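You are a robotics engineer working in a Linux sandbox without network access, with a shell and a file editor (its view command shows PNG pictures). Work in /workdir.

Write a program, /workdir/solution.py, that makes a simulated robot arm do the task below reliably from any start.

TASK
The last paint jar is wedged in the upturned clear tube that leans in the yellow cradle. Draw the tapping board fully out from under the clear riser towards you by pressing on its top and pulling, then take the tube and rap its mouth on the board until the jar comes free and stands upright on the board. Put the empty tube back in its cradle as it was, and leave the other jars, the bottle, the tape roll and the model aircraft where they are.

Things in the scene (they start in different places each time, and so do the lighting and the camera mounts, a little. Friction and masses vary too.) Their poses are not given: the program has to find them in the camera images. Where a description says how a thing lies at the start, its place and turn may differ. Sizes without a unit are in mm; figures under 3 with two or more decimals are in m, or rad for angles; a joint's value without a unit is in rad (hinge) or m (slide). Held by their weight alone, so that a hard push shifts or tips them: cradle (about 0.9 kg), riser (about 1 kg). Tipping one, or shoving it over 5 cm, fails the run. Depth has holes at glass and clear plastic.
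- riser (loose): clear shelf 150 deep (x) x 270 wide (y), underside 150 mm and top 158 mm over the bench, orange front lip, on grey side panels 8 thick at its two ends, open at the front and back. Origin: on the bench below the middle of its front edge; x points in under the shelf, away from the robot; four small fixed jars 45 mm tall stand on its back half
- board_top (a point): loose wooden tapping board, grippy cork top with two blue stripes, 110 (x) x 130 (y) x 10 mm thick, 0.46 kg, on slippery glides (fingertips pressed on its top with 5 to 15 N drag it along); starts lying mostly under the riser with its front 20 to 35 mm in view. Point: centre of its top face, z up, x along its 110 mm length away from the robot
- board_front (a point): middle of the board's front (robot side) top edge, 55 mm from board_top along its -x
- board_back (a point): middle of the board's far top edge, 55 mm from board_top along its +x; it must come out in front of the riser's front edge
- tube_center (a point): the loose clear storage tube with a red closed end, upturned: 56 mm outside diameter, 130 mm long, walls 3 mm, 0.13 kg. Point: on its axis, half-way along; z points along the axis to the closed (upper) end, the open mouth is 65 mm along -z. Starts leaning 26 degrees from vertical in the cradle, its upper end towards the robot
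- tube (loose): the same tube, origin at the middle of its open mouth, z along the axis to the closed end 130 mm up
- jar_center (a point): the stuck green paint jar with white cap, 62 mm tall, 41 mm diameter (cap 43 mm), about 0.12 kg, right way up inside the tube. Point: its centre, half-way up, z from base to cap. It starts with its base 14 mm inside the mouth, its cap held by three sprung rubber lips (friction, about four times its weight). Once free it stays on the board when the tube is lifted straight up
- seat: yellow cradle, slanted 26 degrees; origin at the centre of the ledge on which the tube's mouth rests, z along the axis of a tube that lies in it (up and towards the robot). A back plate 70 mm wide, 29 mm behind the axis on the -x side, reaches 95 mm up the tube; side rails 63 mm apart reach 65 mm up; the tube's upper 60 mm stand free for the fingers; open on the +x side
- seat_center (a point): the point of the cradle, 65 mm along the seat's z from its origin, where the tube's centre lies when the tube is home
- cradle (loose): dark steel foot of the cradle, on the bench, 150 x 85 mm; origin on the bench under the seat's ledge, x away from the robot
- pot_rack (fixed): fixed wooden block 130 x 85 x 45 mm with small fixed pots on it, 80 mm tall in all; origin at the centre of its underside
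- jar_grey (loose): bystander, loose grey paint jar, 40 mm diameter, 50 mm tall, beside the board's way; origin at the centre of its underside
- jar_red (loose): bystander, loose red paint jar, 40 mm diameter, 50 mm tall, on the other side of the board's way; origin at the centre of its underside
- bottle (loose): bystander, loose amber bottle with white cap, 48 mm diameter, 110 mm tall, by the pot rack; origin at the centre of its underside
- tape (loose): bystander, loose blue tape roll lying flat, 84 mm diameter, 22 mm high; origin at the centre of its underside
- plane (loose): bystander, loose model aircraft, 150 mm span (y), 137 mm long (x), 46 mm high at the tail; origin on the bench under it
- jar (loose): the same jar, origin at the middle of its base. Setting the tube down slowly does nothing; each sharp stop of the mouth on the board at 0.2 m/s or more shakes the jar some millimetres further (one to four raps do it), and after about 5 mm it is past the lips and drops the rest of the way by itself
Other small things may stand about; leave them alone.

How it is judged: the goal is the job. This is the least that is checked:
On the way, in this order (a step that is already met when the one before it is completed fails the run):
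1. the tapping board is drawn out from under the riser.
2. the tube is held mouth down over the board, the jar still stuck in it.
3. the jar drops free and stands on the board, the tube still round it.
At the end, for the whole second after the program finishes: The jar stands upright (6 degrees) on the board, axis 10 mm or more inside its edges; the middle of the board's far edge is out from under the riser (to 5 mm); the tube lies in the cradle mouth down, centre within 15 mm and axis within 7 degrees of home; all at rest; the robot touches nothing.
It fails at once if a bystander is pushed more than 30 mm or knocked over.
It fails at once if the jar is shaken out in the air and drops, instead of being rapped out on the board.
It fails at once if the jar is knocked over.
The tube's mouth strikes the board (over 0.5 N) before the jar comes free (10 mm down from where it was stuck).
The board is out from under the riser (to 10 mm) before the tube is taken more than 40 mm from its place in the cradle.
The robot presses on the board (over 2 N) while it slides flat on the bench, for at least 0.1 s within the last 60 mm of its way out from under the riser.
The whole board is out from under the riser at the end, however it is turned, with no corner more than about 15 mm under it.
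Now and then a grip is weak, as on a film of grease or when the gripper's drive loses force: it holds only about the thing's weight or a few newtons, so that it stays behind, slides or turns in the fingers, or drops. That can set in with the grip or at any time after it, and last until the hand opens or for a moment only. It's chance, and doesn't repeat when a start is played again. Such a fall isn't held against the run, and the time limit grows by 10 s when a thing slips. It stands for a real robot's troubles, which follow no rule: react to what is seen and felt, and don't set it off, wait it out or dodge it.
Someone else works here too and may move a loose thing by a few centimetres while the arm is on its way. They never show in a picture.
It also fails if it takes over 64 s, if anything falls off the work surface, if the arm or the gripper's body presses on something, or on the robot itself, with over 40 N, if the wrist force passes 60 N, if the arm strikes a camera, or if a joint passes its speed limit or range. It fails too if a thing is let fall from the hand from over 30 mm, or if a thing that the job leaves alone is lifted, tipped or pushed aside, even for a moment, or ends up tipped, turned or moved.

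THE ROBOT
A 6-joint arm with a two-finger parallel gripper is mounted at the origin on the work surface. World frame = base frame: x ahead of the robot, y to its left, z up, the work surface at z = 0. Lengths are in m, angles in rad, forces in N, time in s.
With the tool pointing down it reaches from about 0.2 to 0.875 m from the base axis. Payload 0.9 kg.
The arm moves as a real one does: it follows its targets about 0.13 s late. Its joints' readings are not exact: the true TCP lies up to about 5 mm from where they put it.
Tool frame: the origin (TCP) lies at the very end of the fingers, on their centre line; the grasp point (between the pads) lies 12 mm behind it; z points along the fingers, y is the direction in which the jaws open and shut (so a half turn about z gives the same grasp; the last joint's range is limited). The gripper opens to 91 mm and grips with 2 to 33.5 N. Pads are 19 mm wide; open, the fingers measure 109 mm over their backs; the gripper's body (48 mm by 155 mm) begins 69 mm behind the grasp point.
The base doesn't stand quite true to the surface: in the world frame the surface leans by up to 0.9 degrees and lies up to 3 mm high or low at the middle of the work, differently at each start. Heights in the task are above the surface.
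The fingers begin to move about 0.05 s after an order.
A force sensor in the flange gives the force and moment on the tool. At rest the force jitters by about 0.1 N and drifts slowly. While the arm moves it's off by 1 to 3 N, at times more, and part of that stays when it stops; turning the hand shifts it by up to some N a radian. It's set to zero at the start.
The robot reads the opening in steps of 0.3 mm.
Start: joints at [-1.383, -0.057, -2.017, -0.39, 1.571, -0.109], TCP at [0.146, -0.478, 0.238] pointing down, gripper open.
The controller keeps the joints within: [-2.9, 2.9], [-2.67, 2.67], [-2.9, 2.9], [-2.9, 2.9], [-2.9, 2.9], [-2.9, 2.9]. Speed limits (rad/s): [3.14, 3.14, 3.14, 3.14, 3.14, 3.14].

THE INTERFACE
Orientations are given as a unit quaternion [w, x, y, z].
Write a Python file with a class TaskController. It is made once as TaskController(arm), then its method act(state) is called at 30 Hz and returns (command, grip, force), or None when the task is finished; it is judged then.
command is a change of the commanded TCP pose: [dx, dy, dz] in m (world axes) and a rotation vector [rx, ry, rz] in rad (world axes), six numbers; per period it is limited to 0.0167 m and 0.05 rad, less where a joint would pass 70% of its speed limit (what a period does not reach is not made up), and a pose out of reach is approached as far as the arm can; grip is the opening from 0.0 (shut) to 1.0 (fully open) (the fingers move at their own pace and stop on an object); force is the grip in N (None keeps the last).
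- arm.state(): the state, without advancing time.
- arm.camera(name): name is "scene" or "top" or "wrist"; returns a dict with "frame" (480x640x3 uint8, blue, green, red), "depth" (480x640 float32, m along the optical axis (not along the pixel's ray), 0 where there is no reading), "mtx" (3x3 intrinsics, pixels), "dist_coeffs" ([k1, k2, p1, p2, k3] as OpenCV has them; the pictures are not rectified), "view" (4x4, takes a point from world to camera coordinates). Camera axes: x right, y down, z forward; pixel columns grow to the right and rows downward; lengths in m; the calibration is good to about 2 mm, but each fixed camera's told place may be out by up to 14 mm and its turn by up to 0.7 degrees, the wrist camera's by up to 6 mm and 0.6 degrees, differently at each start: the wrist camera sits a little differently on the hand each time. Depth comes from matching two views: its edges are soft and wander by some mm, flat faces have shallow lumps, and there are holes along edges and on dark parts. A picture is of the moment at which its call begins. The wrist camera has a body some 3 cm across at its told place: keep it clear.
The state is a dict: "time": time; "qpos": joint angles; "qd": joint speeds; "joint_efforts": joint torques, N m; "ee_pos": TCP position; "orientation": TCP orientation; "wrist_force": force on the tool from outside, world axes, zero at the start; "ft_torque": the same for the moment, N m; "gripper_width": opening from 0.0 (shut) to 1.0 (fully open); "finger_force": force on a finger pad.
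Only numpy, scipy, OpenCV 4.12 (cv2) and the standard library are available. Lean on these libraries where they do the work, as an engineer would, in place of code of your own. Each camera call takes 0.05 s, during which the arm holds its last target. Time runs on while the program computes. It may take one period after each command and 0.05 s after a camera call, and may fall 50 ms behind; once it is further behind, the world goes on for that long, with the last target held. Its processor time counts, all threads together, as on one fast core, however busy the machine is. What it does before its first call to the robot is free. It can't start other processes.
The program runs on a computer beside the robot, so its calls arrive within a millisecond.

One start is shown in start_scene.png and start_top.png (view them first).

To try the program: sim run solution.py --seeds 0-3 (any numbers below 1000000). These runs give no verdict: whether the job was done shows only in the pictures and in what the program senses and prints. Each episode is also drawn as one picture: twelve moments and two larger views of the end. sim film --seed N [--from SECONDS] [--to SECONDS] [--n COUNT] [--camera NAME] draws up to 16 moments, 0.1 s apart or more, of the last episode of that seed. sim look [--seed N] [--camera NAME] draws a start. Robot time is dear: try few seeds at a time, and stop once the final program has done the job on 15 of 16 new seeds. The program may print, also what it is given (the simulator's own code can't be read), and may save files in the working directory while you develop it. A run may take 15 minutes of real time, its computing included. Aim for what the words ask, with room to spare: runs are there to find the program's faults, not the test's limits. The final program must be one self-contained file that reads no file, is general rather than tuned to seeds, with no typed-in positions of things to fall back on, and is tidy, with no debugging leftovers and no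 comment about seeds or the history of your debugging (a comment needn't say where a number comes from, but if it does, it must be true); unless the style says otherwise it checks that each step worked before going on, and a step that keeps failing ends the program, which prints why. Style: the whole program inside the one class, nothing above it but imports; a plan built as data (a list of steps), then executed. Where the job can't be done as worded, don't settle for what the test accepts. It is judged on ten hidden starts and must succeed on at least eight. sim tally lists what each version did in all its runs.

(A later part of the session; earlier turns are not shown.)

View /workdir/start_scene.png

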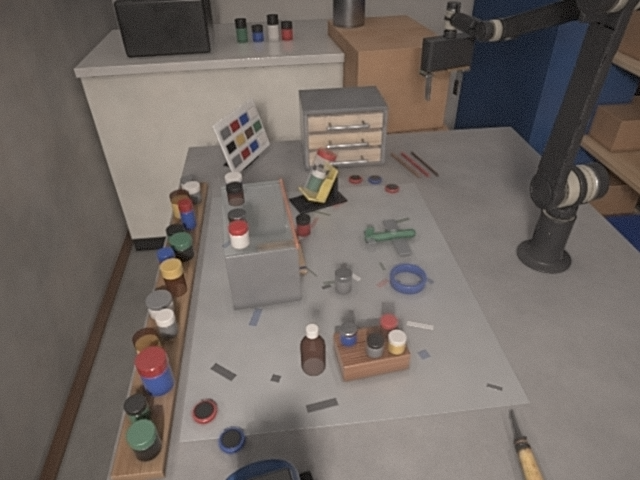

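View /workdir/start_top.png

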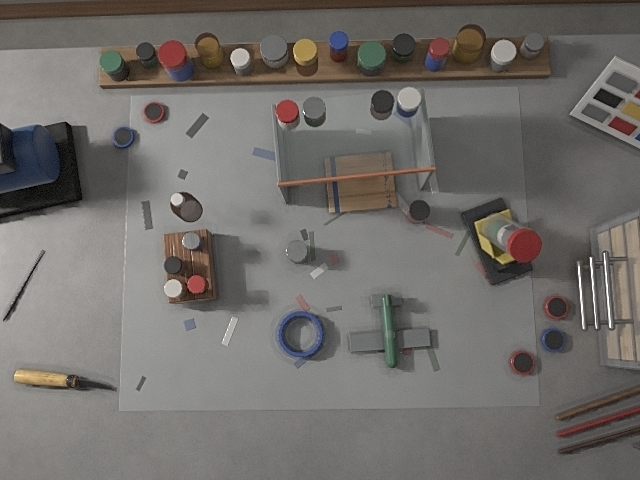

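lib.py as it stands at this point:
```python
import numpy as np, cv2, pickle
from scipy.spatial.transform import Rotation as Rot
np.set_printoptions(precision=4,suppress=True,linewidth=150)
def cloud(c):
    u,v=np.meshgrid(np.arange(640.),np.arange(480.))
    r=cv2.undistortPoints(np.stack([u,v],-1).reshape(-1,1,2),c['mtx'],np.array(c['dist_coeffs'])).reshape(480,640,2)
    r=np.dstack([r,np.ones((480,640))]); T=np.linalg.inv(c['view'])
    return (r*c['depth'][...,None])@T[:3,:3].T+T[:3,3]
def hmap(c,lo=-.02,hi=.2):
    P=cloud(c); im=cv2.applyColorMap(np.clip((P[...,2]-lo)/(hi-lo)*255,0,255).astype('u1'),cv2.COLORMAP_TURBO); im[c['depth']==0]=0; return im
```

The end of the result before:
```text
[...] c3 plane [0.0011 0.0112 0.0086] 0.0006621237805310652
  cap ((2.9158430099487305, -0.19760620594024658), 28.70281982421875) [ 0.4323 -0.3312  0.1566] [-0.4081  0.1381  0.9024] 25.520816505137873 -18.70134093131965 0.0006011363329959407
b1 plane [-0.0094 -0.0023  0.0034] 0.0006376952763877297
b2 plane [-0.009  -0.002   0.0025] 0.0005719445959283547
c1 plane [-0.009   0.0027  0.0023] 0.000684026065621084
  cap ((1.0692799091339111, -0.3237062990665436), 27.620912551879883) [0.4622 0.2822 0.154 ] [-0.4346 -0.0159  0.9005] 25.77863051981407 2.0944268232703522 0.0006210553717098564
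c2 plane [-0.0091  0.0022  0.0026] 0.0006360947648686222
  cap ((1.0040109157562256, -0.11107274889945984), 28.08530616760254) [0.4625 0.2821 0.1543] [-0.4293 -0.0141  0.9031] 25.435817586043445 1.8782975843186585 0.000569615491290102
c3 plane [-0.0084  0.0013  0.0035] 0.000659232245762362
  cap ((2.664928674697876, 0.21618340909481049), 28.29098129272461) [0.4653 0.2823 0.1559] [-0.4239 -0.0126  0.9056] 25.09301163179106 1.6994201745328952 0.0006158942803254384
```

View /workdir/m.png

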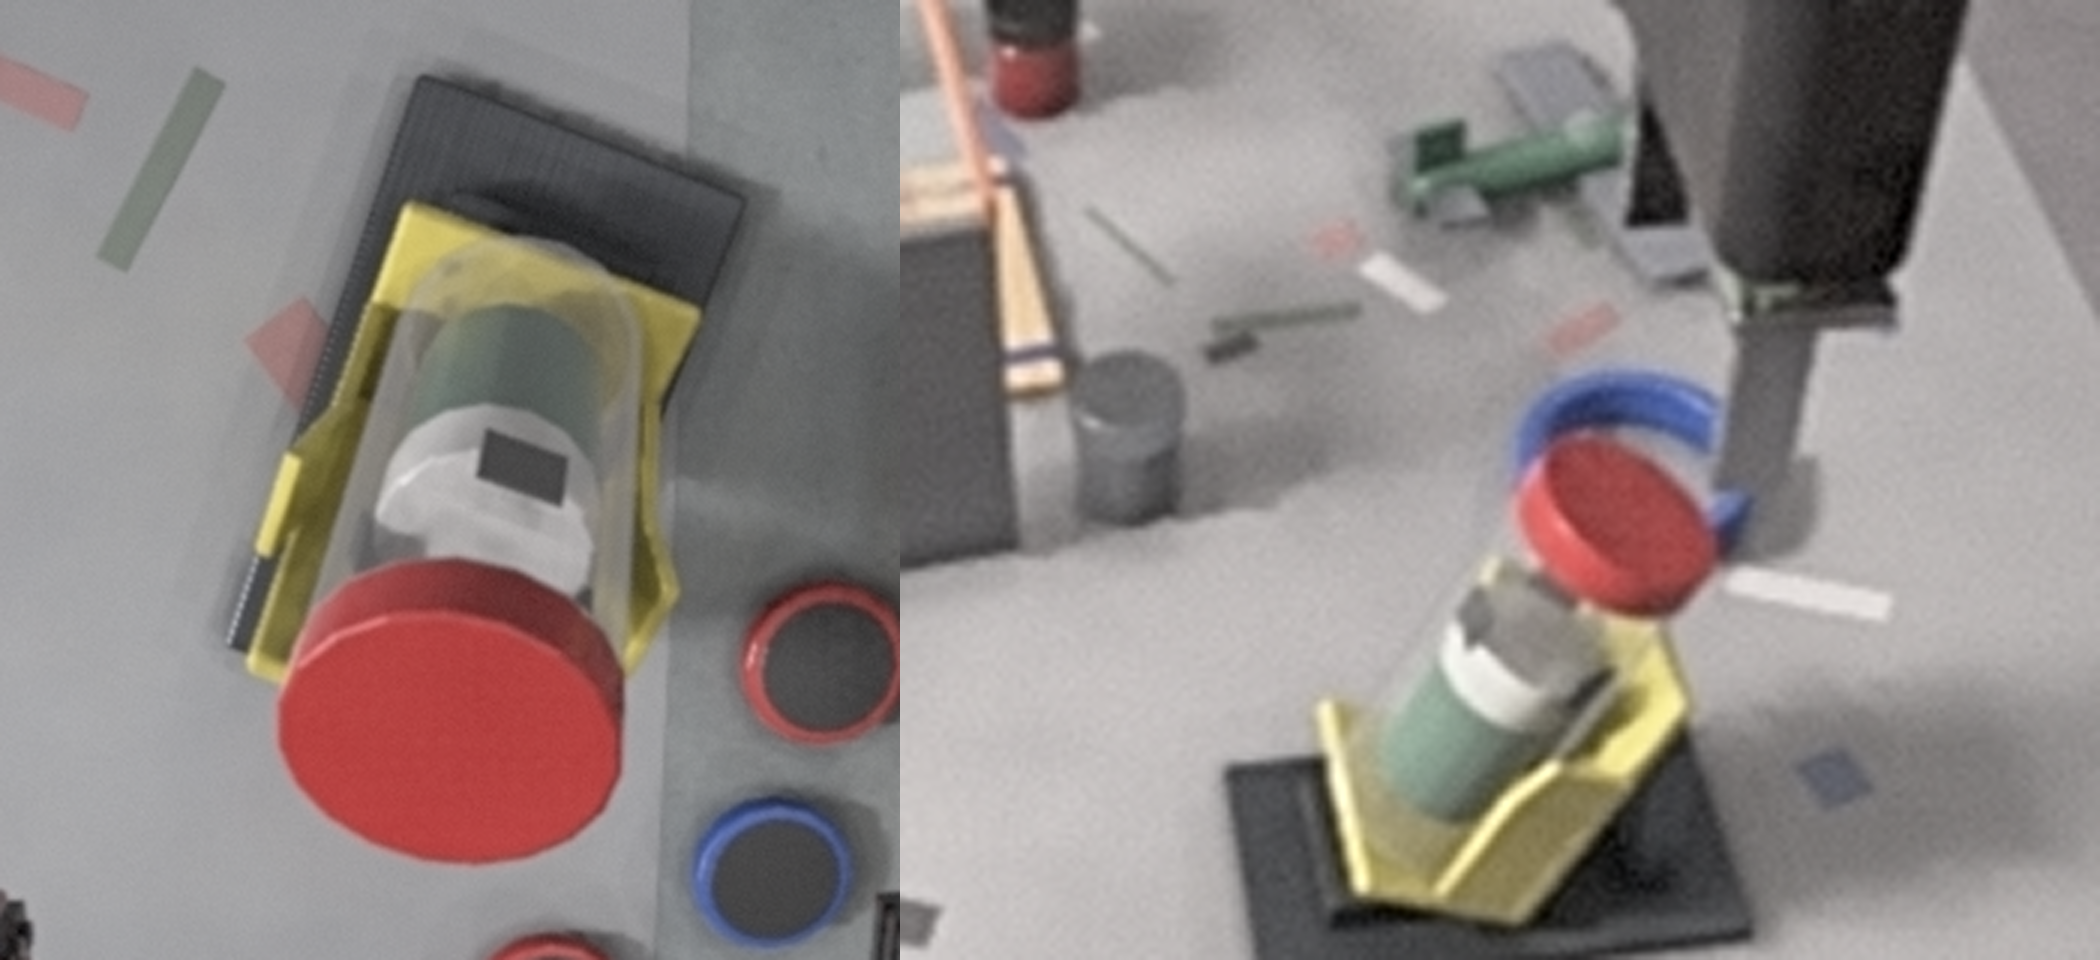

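```bash
cd /workdir; cat > a1.py <<'E'
from lib import *
out=[]
for f in ('13576','15190'):
    log,p=pickle.load(open(f'd/e{f}.pkl','rb'))
    R=Rot.from_quat([l['orientation'] for l in log],scalar_first=True).as_matrix(); F=np.array([l['wrist_force'] for l in log]); qd=np.array([abs(l['qd']).max() for l in log])
    A=R-R[0]; n=120
    b=np.linalg.lstsq(A[:n].reshape(-1,3),F[:n].ravel(),rcond=None)[0]; b2=np.linalg.lstsq(A.reshape(-1,3),F.ravel(),rcond=None)[0]
    r=F-A@b; print(b,b2,r.std(0),(F-A@b2).std(0)); print(np.c_[r,qd][qd<.03][::5])
    for nme in ('start','c4'):
        c=p[nme+'wrist']; st=c['st']; Rm=Rot.from_quat(st['orientation'],scalar_first=True).as_matrix()
        Tc=np.linalg.inv(c['view']); print('cam',Rm.T@(Tc[:3,3]-st['ee_pos']))
        X=(cloud(c)[c['depth']>0]-st['ee_pos'])@Rm; X=X[X[:,2]<.03]*1000
        im=np.full((500,1300,3),255,'u1')
        for x in X:
            cv2.circle(im,(int(450+x[1]*5),int(400+x[2]*5)),0,(0,0,0)); cv2.circle(im,(int(1050+x[0]*5),int(400+x[2]*5)),0,(0,0,0) if x[1]>0 else (0,0,255))
        for k in range(-80,81,10):
            cv2.line(im,(450+k*5,400),(450+k*5,410),(255,0,0)); cv2.line(im,(0,400+k*5),(10,400+k*5),(255,0,0))
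        cv2.line(im,(450,0),(450,500),(255,0,0));cv2.line(im,(1050,0),(1050,500),(255,0,0));cv2.line(im,(0,400),(1300,400),(255,0,0))
        out.append(im)
cv2.imwrite('m.png',np.vstack(out))
E
python3 a1.py
```

View /workdir/m.png

```text
[-9.3746 -4.7224 -0.1937] [-9.4353 -5.2134  1.2408] [0.6984 0.7077 0.693 ] [0.6492 0.701  0.6833]
[[ 0.      0.      0.      0.0029]
 [-0.0189  0.2696 -0.4246  0.0074]
 [ 0.1665  0.1438 -0.7226  0.0076]
 [-0.3232  0.637  -0.177   0.0117]
 [ 0.0776  0.8502  0.2644  0.0022]
 [ 0.5569 -0.8071 -0.2331  0.0249]
 [-0.1111  0.8422 -0.0562  0.0139]
 [-0.064   0.9461 -0.2922  0.0105]
 [ 0.239   0.8065  0.0024  0.0078]
 [-0.6171  0.1375  0.1197  0.0172]
 [-0.1664 -0.0588  0.4604  0.0091]
 [-0.7079  0.2167 -0.8839  0.0268]
 [-0.7378  0.6164 -0.9124  0.0036]
 [-0.4514  0.5174 -0.9468  0.0016]
 [-0.4234  0.4299 -1.0555  0.0018]
 [-0.2336  0.1546 -0.9132  0.0031]
 [-0.4658  0.6817 -0.9476  0.004 ]
 [-0.6416  0.5836 -0.7511  0.0028]]
cam [ 0.0769 -0.0017 -0.1503]
cam [ 0.0769 -0.0017 -0.1503]
[ 15.9751  10.0693 -56.3211] [ 6.8301 -2.2261 -5.9872] [8.348  0.709  1.7345] [0.5892 0.6905 0.7351]
[[  0.       0.       0.       0.0029]
 [ -0.1749   0.231   -0.4323   0.0062]
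 [ -0.1511   0.4865  -0.0822   0.006 ]
 [ -0.3803   0.1838  -0.3751   0.0141]
 [ -0.3516  -0.0663  -0.7016   0.0026]
 [ 16.7661  -0.7167   6.3875   0.0214]
 [ 16.6206  -0.3846   6.2377   0.0042]
 [  0.6233  -0.0414   0.0973   0.0113]
 [  4.2274   0.0932   1.1496   0.0252]
 [  5.0765  -0.3416   0.9371   0.0042]
 [  4.7628  -0.2866   0.9473   0.0299]
 [  5.3572  -0.3634   1.5188   0.0266]
 [-17.3187  -0.2815  -0.007    0.0172]
 [-17.5589  -0.4504  -0.6747   0.0083]
 [-17.8117  -0.2403  -0.3018   0.0036]
 [-17.578   -0.9773  -0.3593   0.0023]
 [-17.9124  -0.4424  -0.2966   0.0031]
 [-17.7197  -0.7386  -0.1419   0.0038]
 [-17.679   -0.5693  -0.0822   0.0019]]
cam [ 0.0769 -0.0017 -0.1503]
cam [ 0.0769 -0.0017 -0.1503]
```

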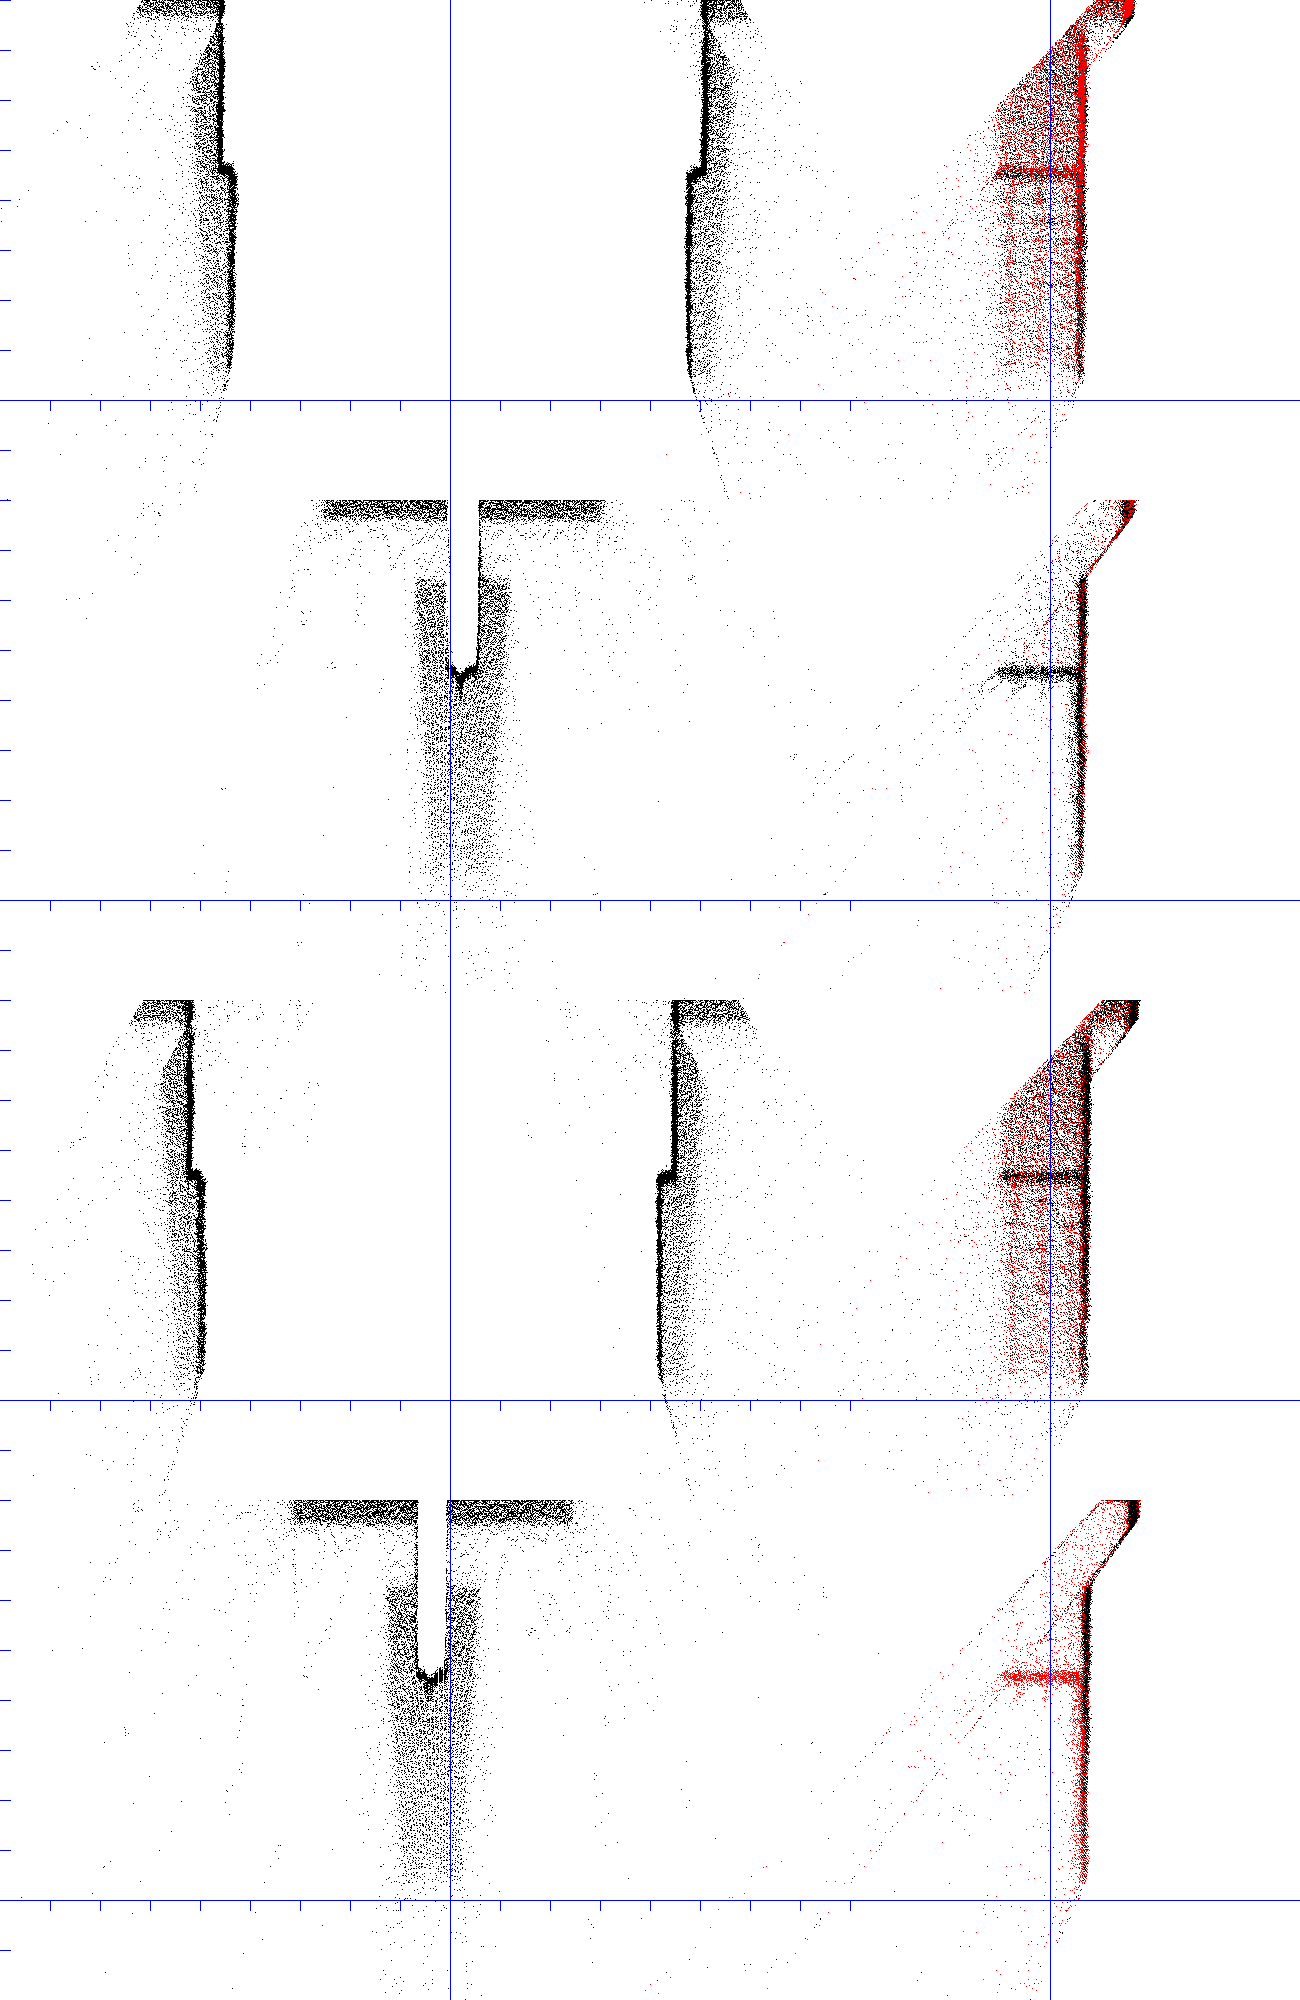

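```bash
cd /workdir; cat > base.py <<'E'
from types import SimpleNamespace

import cv2
import numpy as np
from scipy.optimize import least_squares
from scipy.spatial.transform import Rotation


class TaskController:
    DT = 1 / 30
    UP = np.array([0.0, 0.0, 1.0])
    def __init__(self, arm):
        self.arm = arm
        self.state = None
        self.pos = self.rot = None
        self.grip, self.grip_force = 1.0, 20.0
        self.rays = {}
        self.mount_error = np.zeros(3)
        self.free_samples = []
        self.bias = np.zeros(3)
        self.zero = np.zeros(3)
        self.run = self.execute()

    def act(self, state):
        self.state = state
        if self.pos is None:
            self.pos, self.rot = self.tcp()
        target = next(self.run, None)
        if target is None:
            return None
        pos, rot = target
        command = np.r_[pos - self.pos, (rot * self.rot.inv()).as_rotvec()]
        self.pos, self.rot = pos, rot
        return command, self.grip, self.grip_force

    def tcp(self):
        return np.array(self.state["ee_pos"]), Rotation.from_quat(self.state["orientation"], scalar_first=True)

    @staticmethod
    def hand(yaw, tilt):
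        return Rotation.from_euler("ZYX", [yaw, -tilt, np.pi])

    def wait(self, seconds):
        for _ in range(round(seconds / self.DT)):
            yield self.pos, self.rot

    def move(self, pos, rot=None, speed=0.3, settle=0.3):
        rot = self.rot if rot is None else rot
        p0, r0 = self.pos, self.rot
        turn = (rot * r0.inv()).as_rotvec()
        seconds = np.pi / 2 * max(np.linalg.norm(pos - p0) / speed, np.linalg.norm(turn) / 1.0, 0.2)
        n = int(np.ceil(seconds / self.DT))
        for i in range(1, n + 1):
            a = 0.5 - 0.5 * np.cos(np.pi * i / n)
            yield p0 + a * (pos - p0), Rotation.from_rotvec(a * turn) * r0
        yield from self.wait(settle)

    def picture(self, name):
        shot = self.arm.camera(name)
        if name not in self.rays:
            grid = np.mgrid[:640, :480].T.astype(np.float32).reshape(-1, 1, 2)
            flat = cv2.undistortPoints(grid, shot["mtx"], np.asarray(shot["dist_coeffs"], float))
            self.rays[name] = np.dstack([flat.reshape(480, 640, 2), np.ones((480, 640), np.float32)])
        pose = np.linalg.inv(shot["view"])
        if name == "wrist":
            pose[:3, 3] -= self.tcp()[1].apply(self.mount_error)
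        pts = cv2.transform(self.rays[name] * shot["depth"][..., None], pose[:3])
        hue, sat, val = cv2.split(cv2.cvtColor(shot["frame"], cv2.COLOR_BGR2HSV))
        valid = shot["depth"] > 0
        bench = pts[::8, ::8][valid[::8, ::8]].astype(float)
        bench = bench[np.abs(bench[:, 2]) < 0.04]
        design = np.c_[bench[:, :2], np.ones(len(bench))]
        plane = np.array([0, 0, np.median(bench[:, 2])])
        for band in (0.008, 0.005, 0.003, 0.002):
            near = np.abs(bench[:, 2] - design @ plane) < band
            plane = np.linalg.lstsq(design[near], bench[near, 2], rcond=None)[0]
        height = pts @ np.float32([-plane[0], -plane[1], 1]) - np.float32(plane[2])
        return SimpleNamespace(pts=pts, valid=valid, hue=hue, sat=sat, val=val, height=height, plane=plane)

    @staticmethod
    def blobs(mask, least):
        count, labels, stats, _ = cv2.connectedComponentsWithStats(mask.astype(np.uint8))
        order = 1 + np.argsort(-stats[1:, cv2.CC_STAT_AREA])
        return [labels == i for i in order if stats[i, cv2.CC_STAT_AREA] >= least]

    def find_cap(self, pic):
        red = pic.valid & ((pic.hue < 6) | (pic.hue > 170)) & (pic.sat > 100) & (pic.height > 0.11)
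        for blob in self.blobs(red, 250):
            pts = pic.pts[blob].astype(float)
            face = pts
            for _ in range(6):
                mean = face.mean(0)
                axes = np.linalg.eigh(np.cov(face.T))[1].T
                gap = np.abs((face - mean) @ axes[0])
                face = face[gap < 3 * np.median(gap)]
            (a, b), radius = cv2.minEnclosingCircle(np.float32(1000 * (face - mean) @ axes[1:].T))
            if 24 < radius < 32:
                return mean + np.array([a, b]) @ axes[1:] / 1000, axes[0] * np.sign(axes[0, 2])

    def find_lip(self, pic):
        mask = pic.valid & (pic.hue > 5) & (pic.hue < 19) & (pic.sat > 90) & (np.abs(pic.height - 0.15) < 0.02)
        pts = pic.pts[mask & (np.abs(pic.pts[..., 1]) < 0.3)]
        dx, dy, x, y = cv2.fitLine(pts[:, :2], cv2.DIST_HUBER, 0.005, 0.001, 0.001).ravel()
        inward = np.array([dy, -dx, 0.0]) * np.sign(dy)
        return np.array([x, y, 0.0]), inward

    def find_board(self, pic):
        mask = pic.valid & (np.abs(pic.height - 0.01) < 0.004) & (pic.sat > 45)
        for blob in self.blobs(mask, 500):
            pts = pic.pts[blob]
            (x, y), size, ang = cv2.minAreaRect(pts[:, :2] * 1000)
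            print('board', x, y, size, ang)
            yaw = (np.radians(ang) + np.pi / 4) % (np.pi / 2) - np.pi / 4
            return np.array([x / 1000, y / 1000, np.median(pts[:, 2])]), yaw
E
cat > tail2.py <<'E'

import pickle
Base=TaskController
class TaskController(Base):
    def __init__(s,arm):
        s.log=[];s.pics={};s.tag=''
        super().__init__(arm)
    def act(s,st):
        r=super().act(st); s.log.append(dict(st,cp=s.pos,tag=s.tag))
        if r is None: pickle.dump((s.log,s.pics),open('/workdir/d/x2.pkl','wb'))
        return r
    def snap(s,n,cams=('wrist',)):
        for c in cams: s.pics[n+c]=dict(s.arm.camera(c),st=s.state)
    def execute(s):
        top=s.picture('top'); cap,ax=s.find_cap(top); L,inw=s.find_lip(top); print(cap,ax,L,inw)
        s.mount_error=np.array([-.0022,-.0038,0])
        yaw=np.arctan2(inw[1],inw[0]); s.grip=0
        yield from s.move(np.array([.38,-.28,.27]),s.hand(-.6,.1),settle=0)
        yield from s.move(L-.08*inw+[0,0,.11],s.hand(yaw,.6))
        s.snap('b'); pic=s.picture('wrist'); L,inw=s.find_lip(pic); B,by=s.find_board(pic); print(L,inw,B,by)
        u=np.array([np.cos(by),np.sin(by),0]); 
        yield from s.move(B-u*.040+[0,0,.02],s.hand(by,.6),settle=.5)
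        s.tag='press'; f0=s.state['wrist_force'][2]
        for i in range(100):
            yield s.pos-[0,0,.0004],s.rot
            if s.state['wrist_force'][2]-f0>7:break
        yield from s.wait(.5)
        s.tag='pull'
        for i in range(36):
            yield s.pos-u*.0025+[0,0,np.clip((s.state['wrist_force'][2]-f0-9)*2e-5,-3e-4,3e-4)],s.hand(by,.6-.3*i/36)
        yield from s.wait(.4)
        s.tag=''
        yield from s.move(s.pos+[0,0,.15]); s.snap('b2'); s.grip=1
        s.tag='step'
        for i in range(3): yield s.pos-[0,0,.0133],s.rot
        yield from s.wait(.6)
        for i in range(4): yield s.pos+[0,0,.0133],s.rot
        for i in range(2): yield s.pos-[0,0,.0133],s.rot
        yield from s.wait(.6)
        s.tag=''
        yield from s.move(s.pos+[0,0,.05],settle=0)
        y=np.arctan2(-ax[1],-ax[0])
        yield from s.move(cap+ax*.07,s.hand(y,.454))
        cap,ax=s.find_cap(s.picture('wrist')); y=np.arctan2(-ax[1],-ax[0]); R=s.hand(y,.454); ax=-R.apply(s.UP); s.snap('c')
        yield from s.move(cap+ax*.02,R)
        s.pos=s.tcp()[0]
        yield from s.move(cap-ax*.045,R,.12)
        s.tag='grasp'; s.snap('g0'); s.grip=0; s.grip_force=15
        yield from s.wait(.7); s.snap('g1'); G=s.pos
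        yield from s.move(s.pos+R.apply([.004,0,0])+ax*.10,R,.15)
        s.snap('g2',('wrist','scene')); s.tag=''
        yield from s.move(s.pos+[-.06,0,.02]); s.snap('g3')
        yield from s.move(s.pos+[0,0,.0],s.hand(y,.1)); s.snap('g4')
        C=B-u*.09
        yield from s.move(C-u*.075+[0,0,.17],s.hand(by,0)); s.snap('h0',('wrist','scene','top'))
        yield from s.move(C+[0,0,.105],settle=.5); s.snap('h1',('wrist','scene'))
        s.tag='touch'; f0=s.state['wrist_force'][2]
        for i in range(100):
            yield s.pos-[0,0,.0005],s.rot
            if s.state['wrist_force'][2]-f0>4:break
        P=s.pos+[0,0,.002]; yield from s.wait(.4); s.snap('h2',('wrist','scene'))
        for k in range(4):
            s.tag=''
            yield from s.move(P+[0,0,.035],speed=.1); s.snap(f'u{k}',('wrist','scene'))
            s.tag=f'rap{k}'
            for i in range(4): yield s.pos-[0,0,.0133],s.rot
            for i in range(1): yield s.pos+[0,0,.0133],s.rot
            yield P,s.rot
            yield from s.wait(.6); s.snap(f'r{k}',('wrist','scene'))
        s.tag=''
        yield from s.move(P+[0,0,.09],speed=.1); s.snap(f'end',('wrist','scene'))
E
cat base.py tail2.py > ex2.py; sim run ex2.py --seeds 1
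```

```text
seed 1: stopped at 34.45 s: the program stopped with an error, or used up its computing time (34.45 s)
  peaks (forces smoothed over 0.04 s; joint_speed as a share of its limit): {'wrist_N': 9.14, 'joint_speed': 0.4}
  printed:
    Traceback (most recent call last):
      File "/workdir/ex2.py", line 124, in act
        if r is None: pickle.dump((s.log,s.pics),open('/workdir/d/x2.pkl','wb'))
                      ~~~~~~~~~~~^^^^^^^^^^^^^^^^^^^^^^^^^^^^^^^^^^^^^^^^^^^^^^^
    OSError: [Errno 27] File too large
    [0.45569836 0.29245123 0.14661263] [-4.07339064e-01  2.97505995e-04  9.13276956e-01] [0.64460194 0.00801182 0.        ] [ 0.99072486  0.13588338 -0.        ]
    board 673.8952026367188 -0.3495750427246094 (111.9661636352539, 94.53802490234375) 6.934979438781738
    [0.64704883 0.02347638 0.        ] [ 0.99075925  0.13563216 -0.        ] [ 6.73895203e-01 -3.49575043e-04  1.19399056e-02] 0.12103822476484982
seed 1 drawn, picture: /workdir/pics/film_5_1.png
1 run
```

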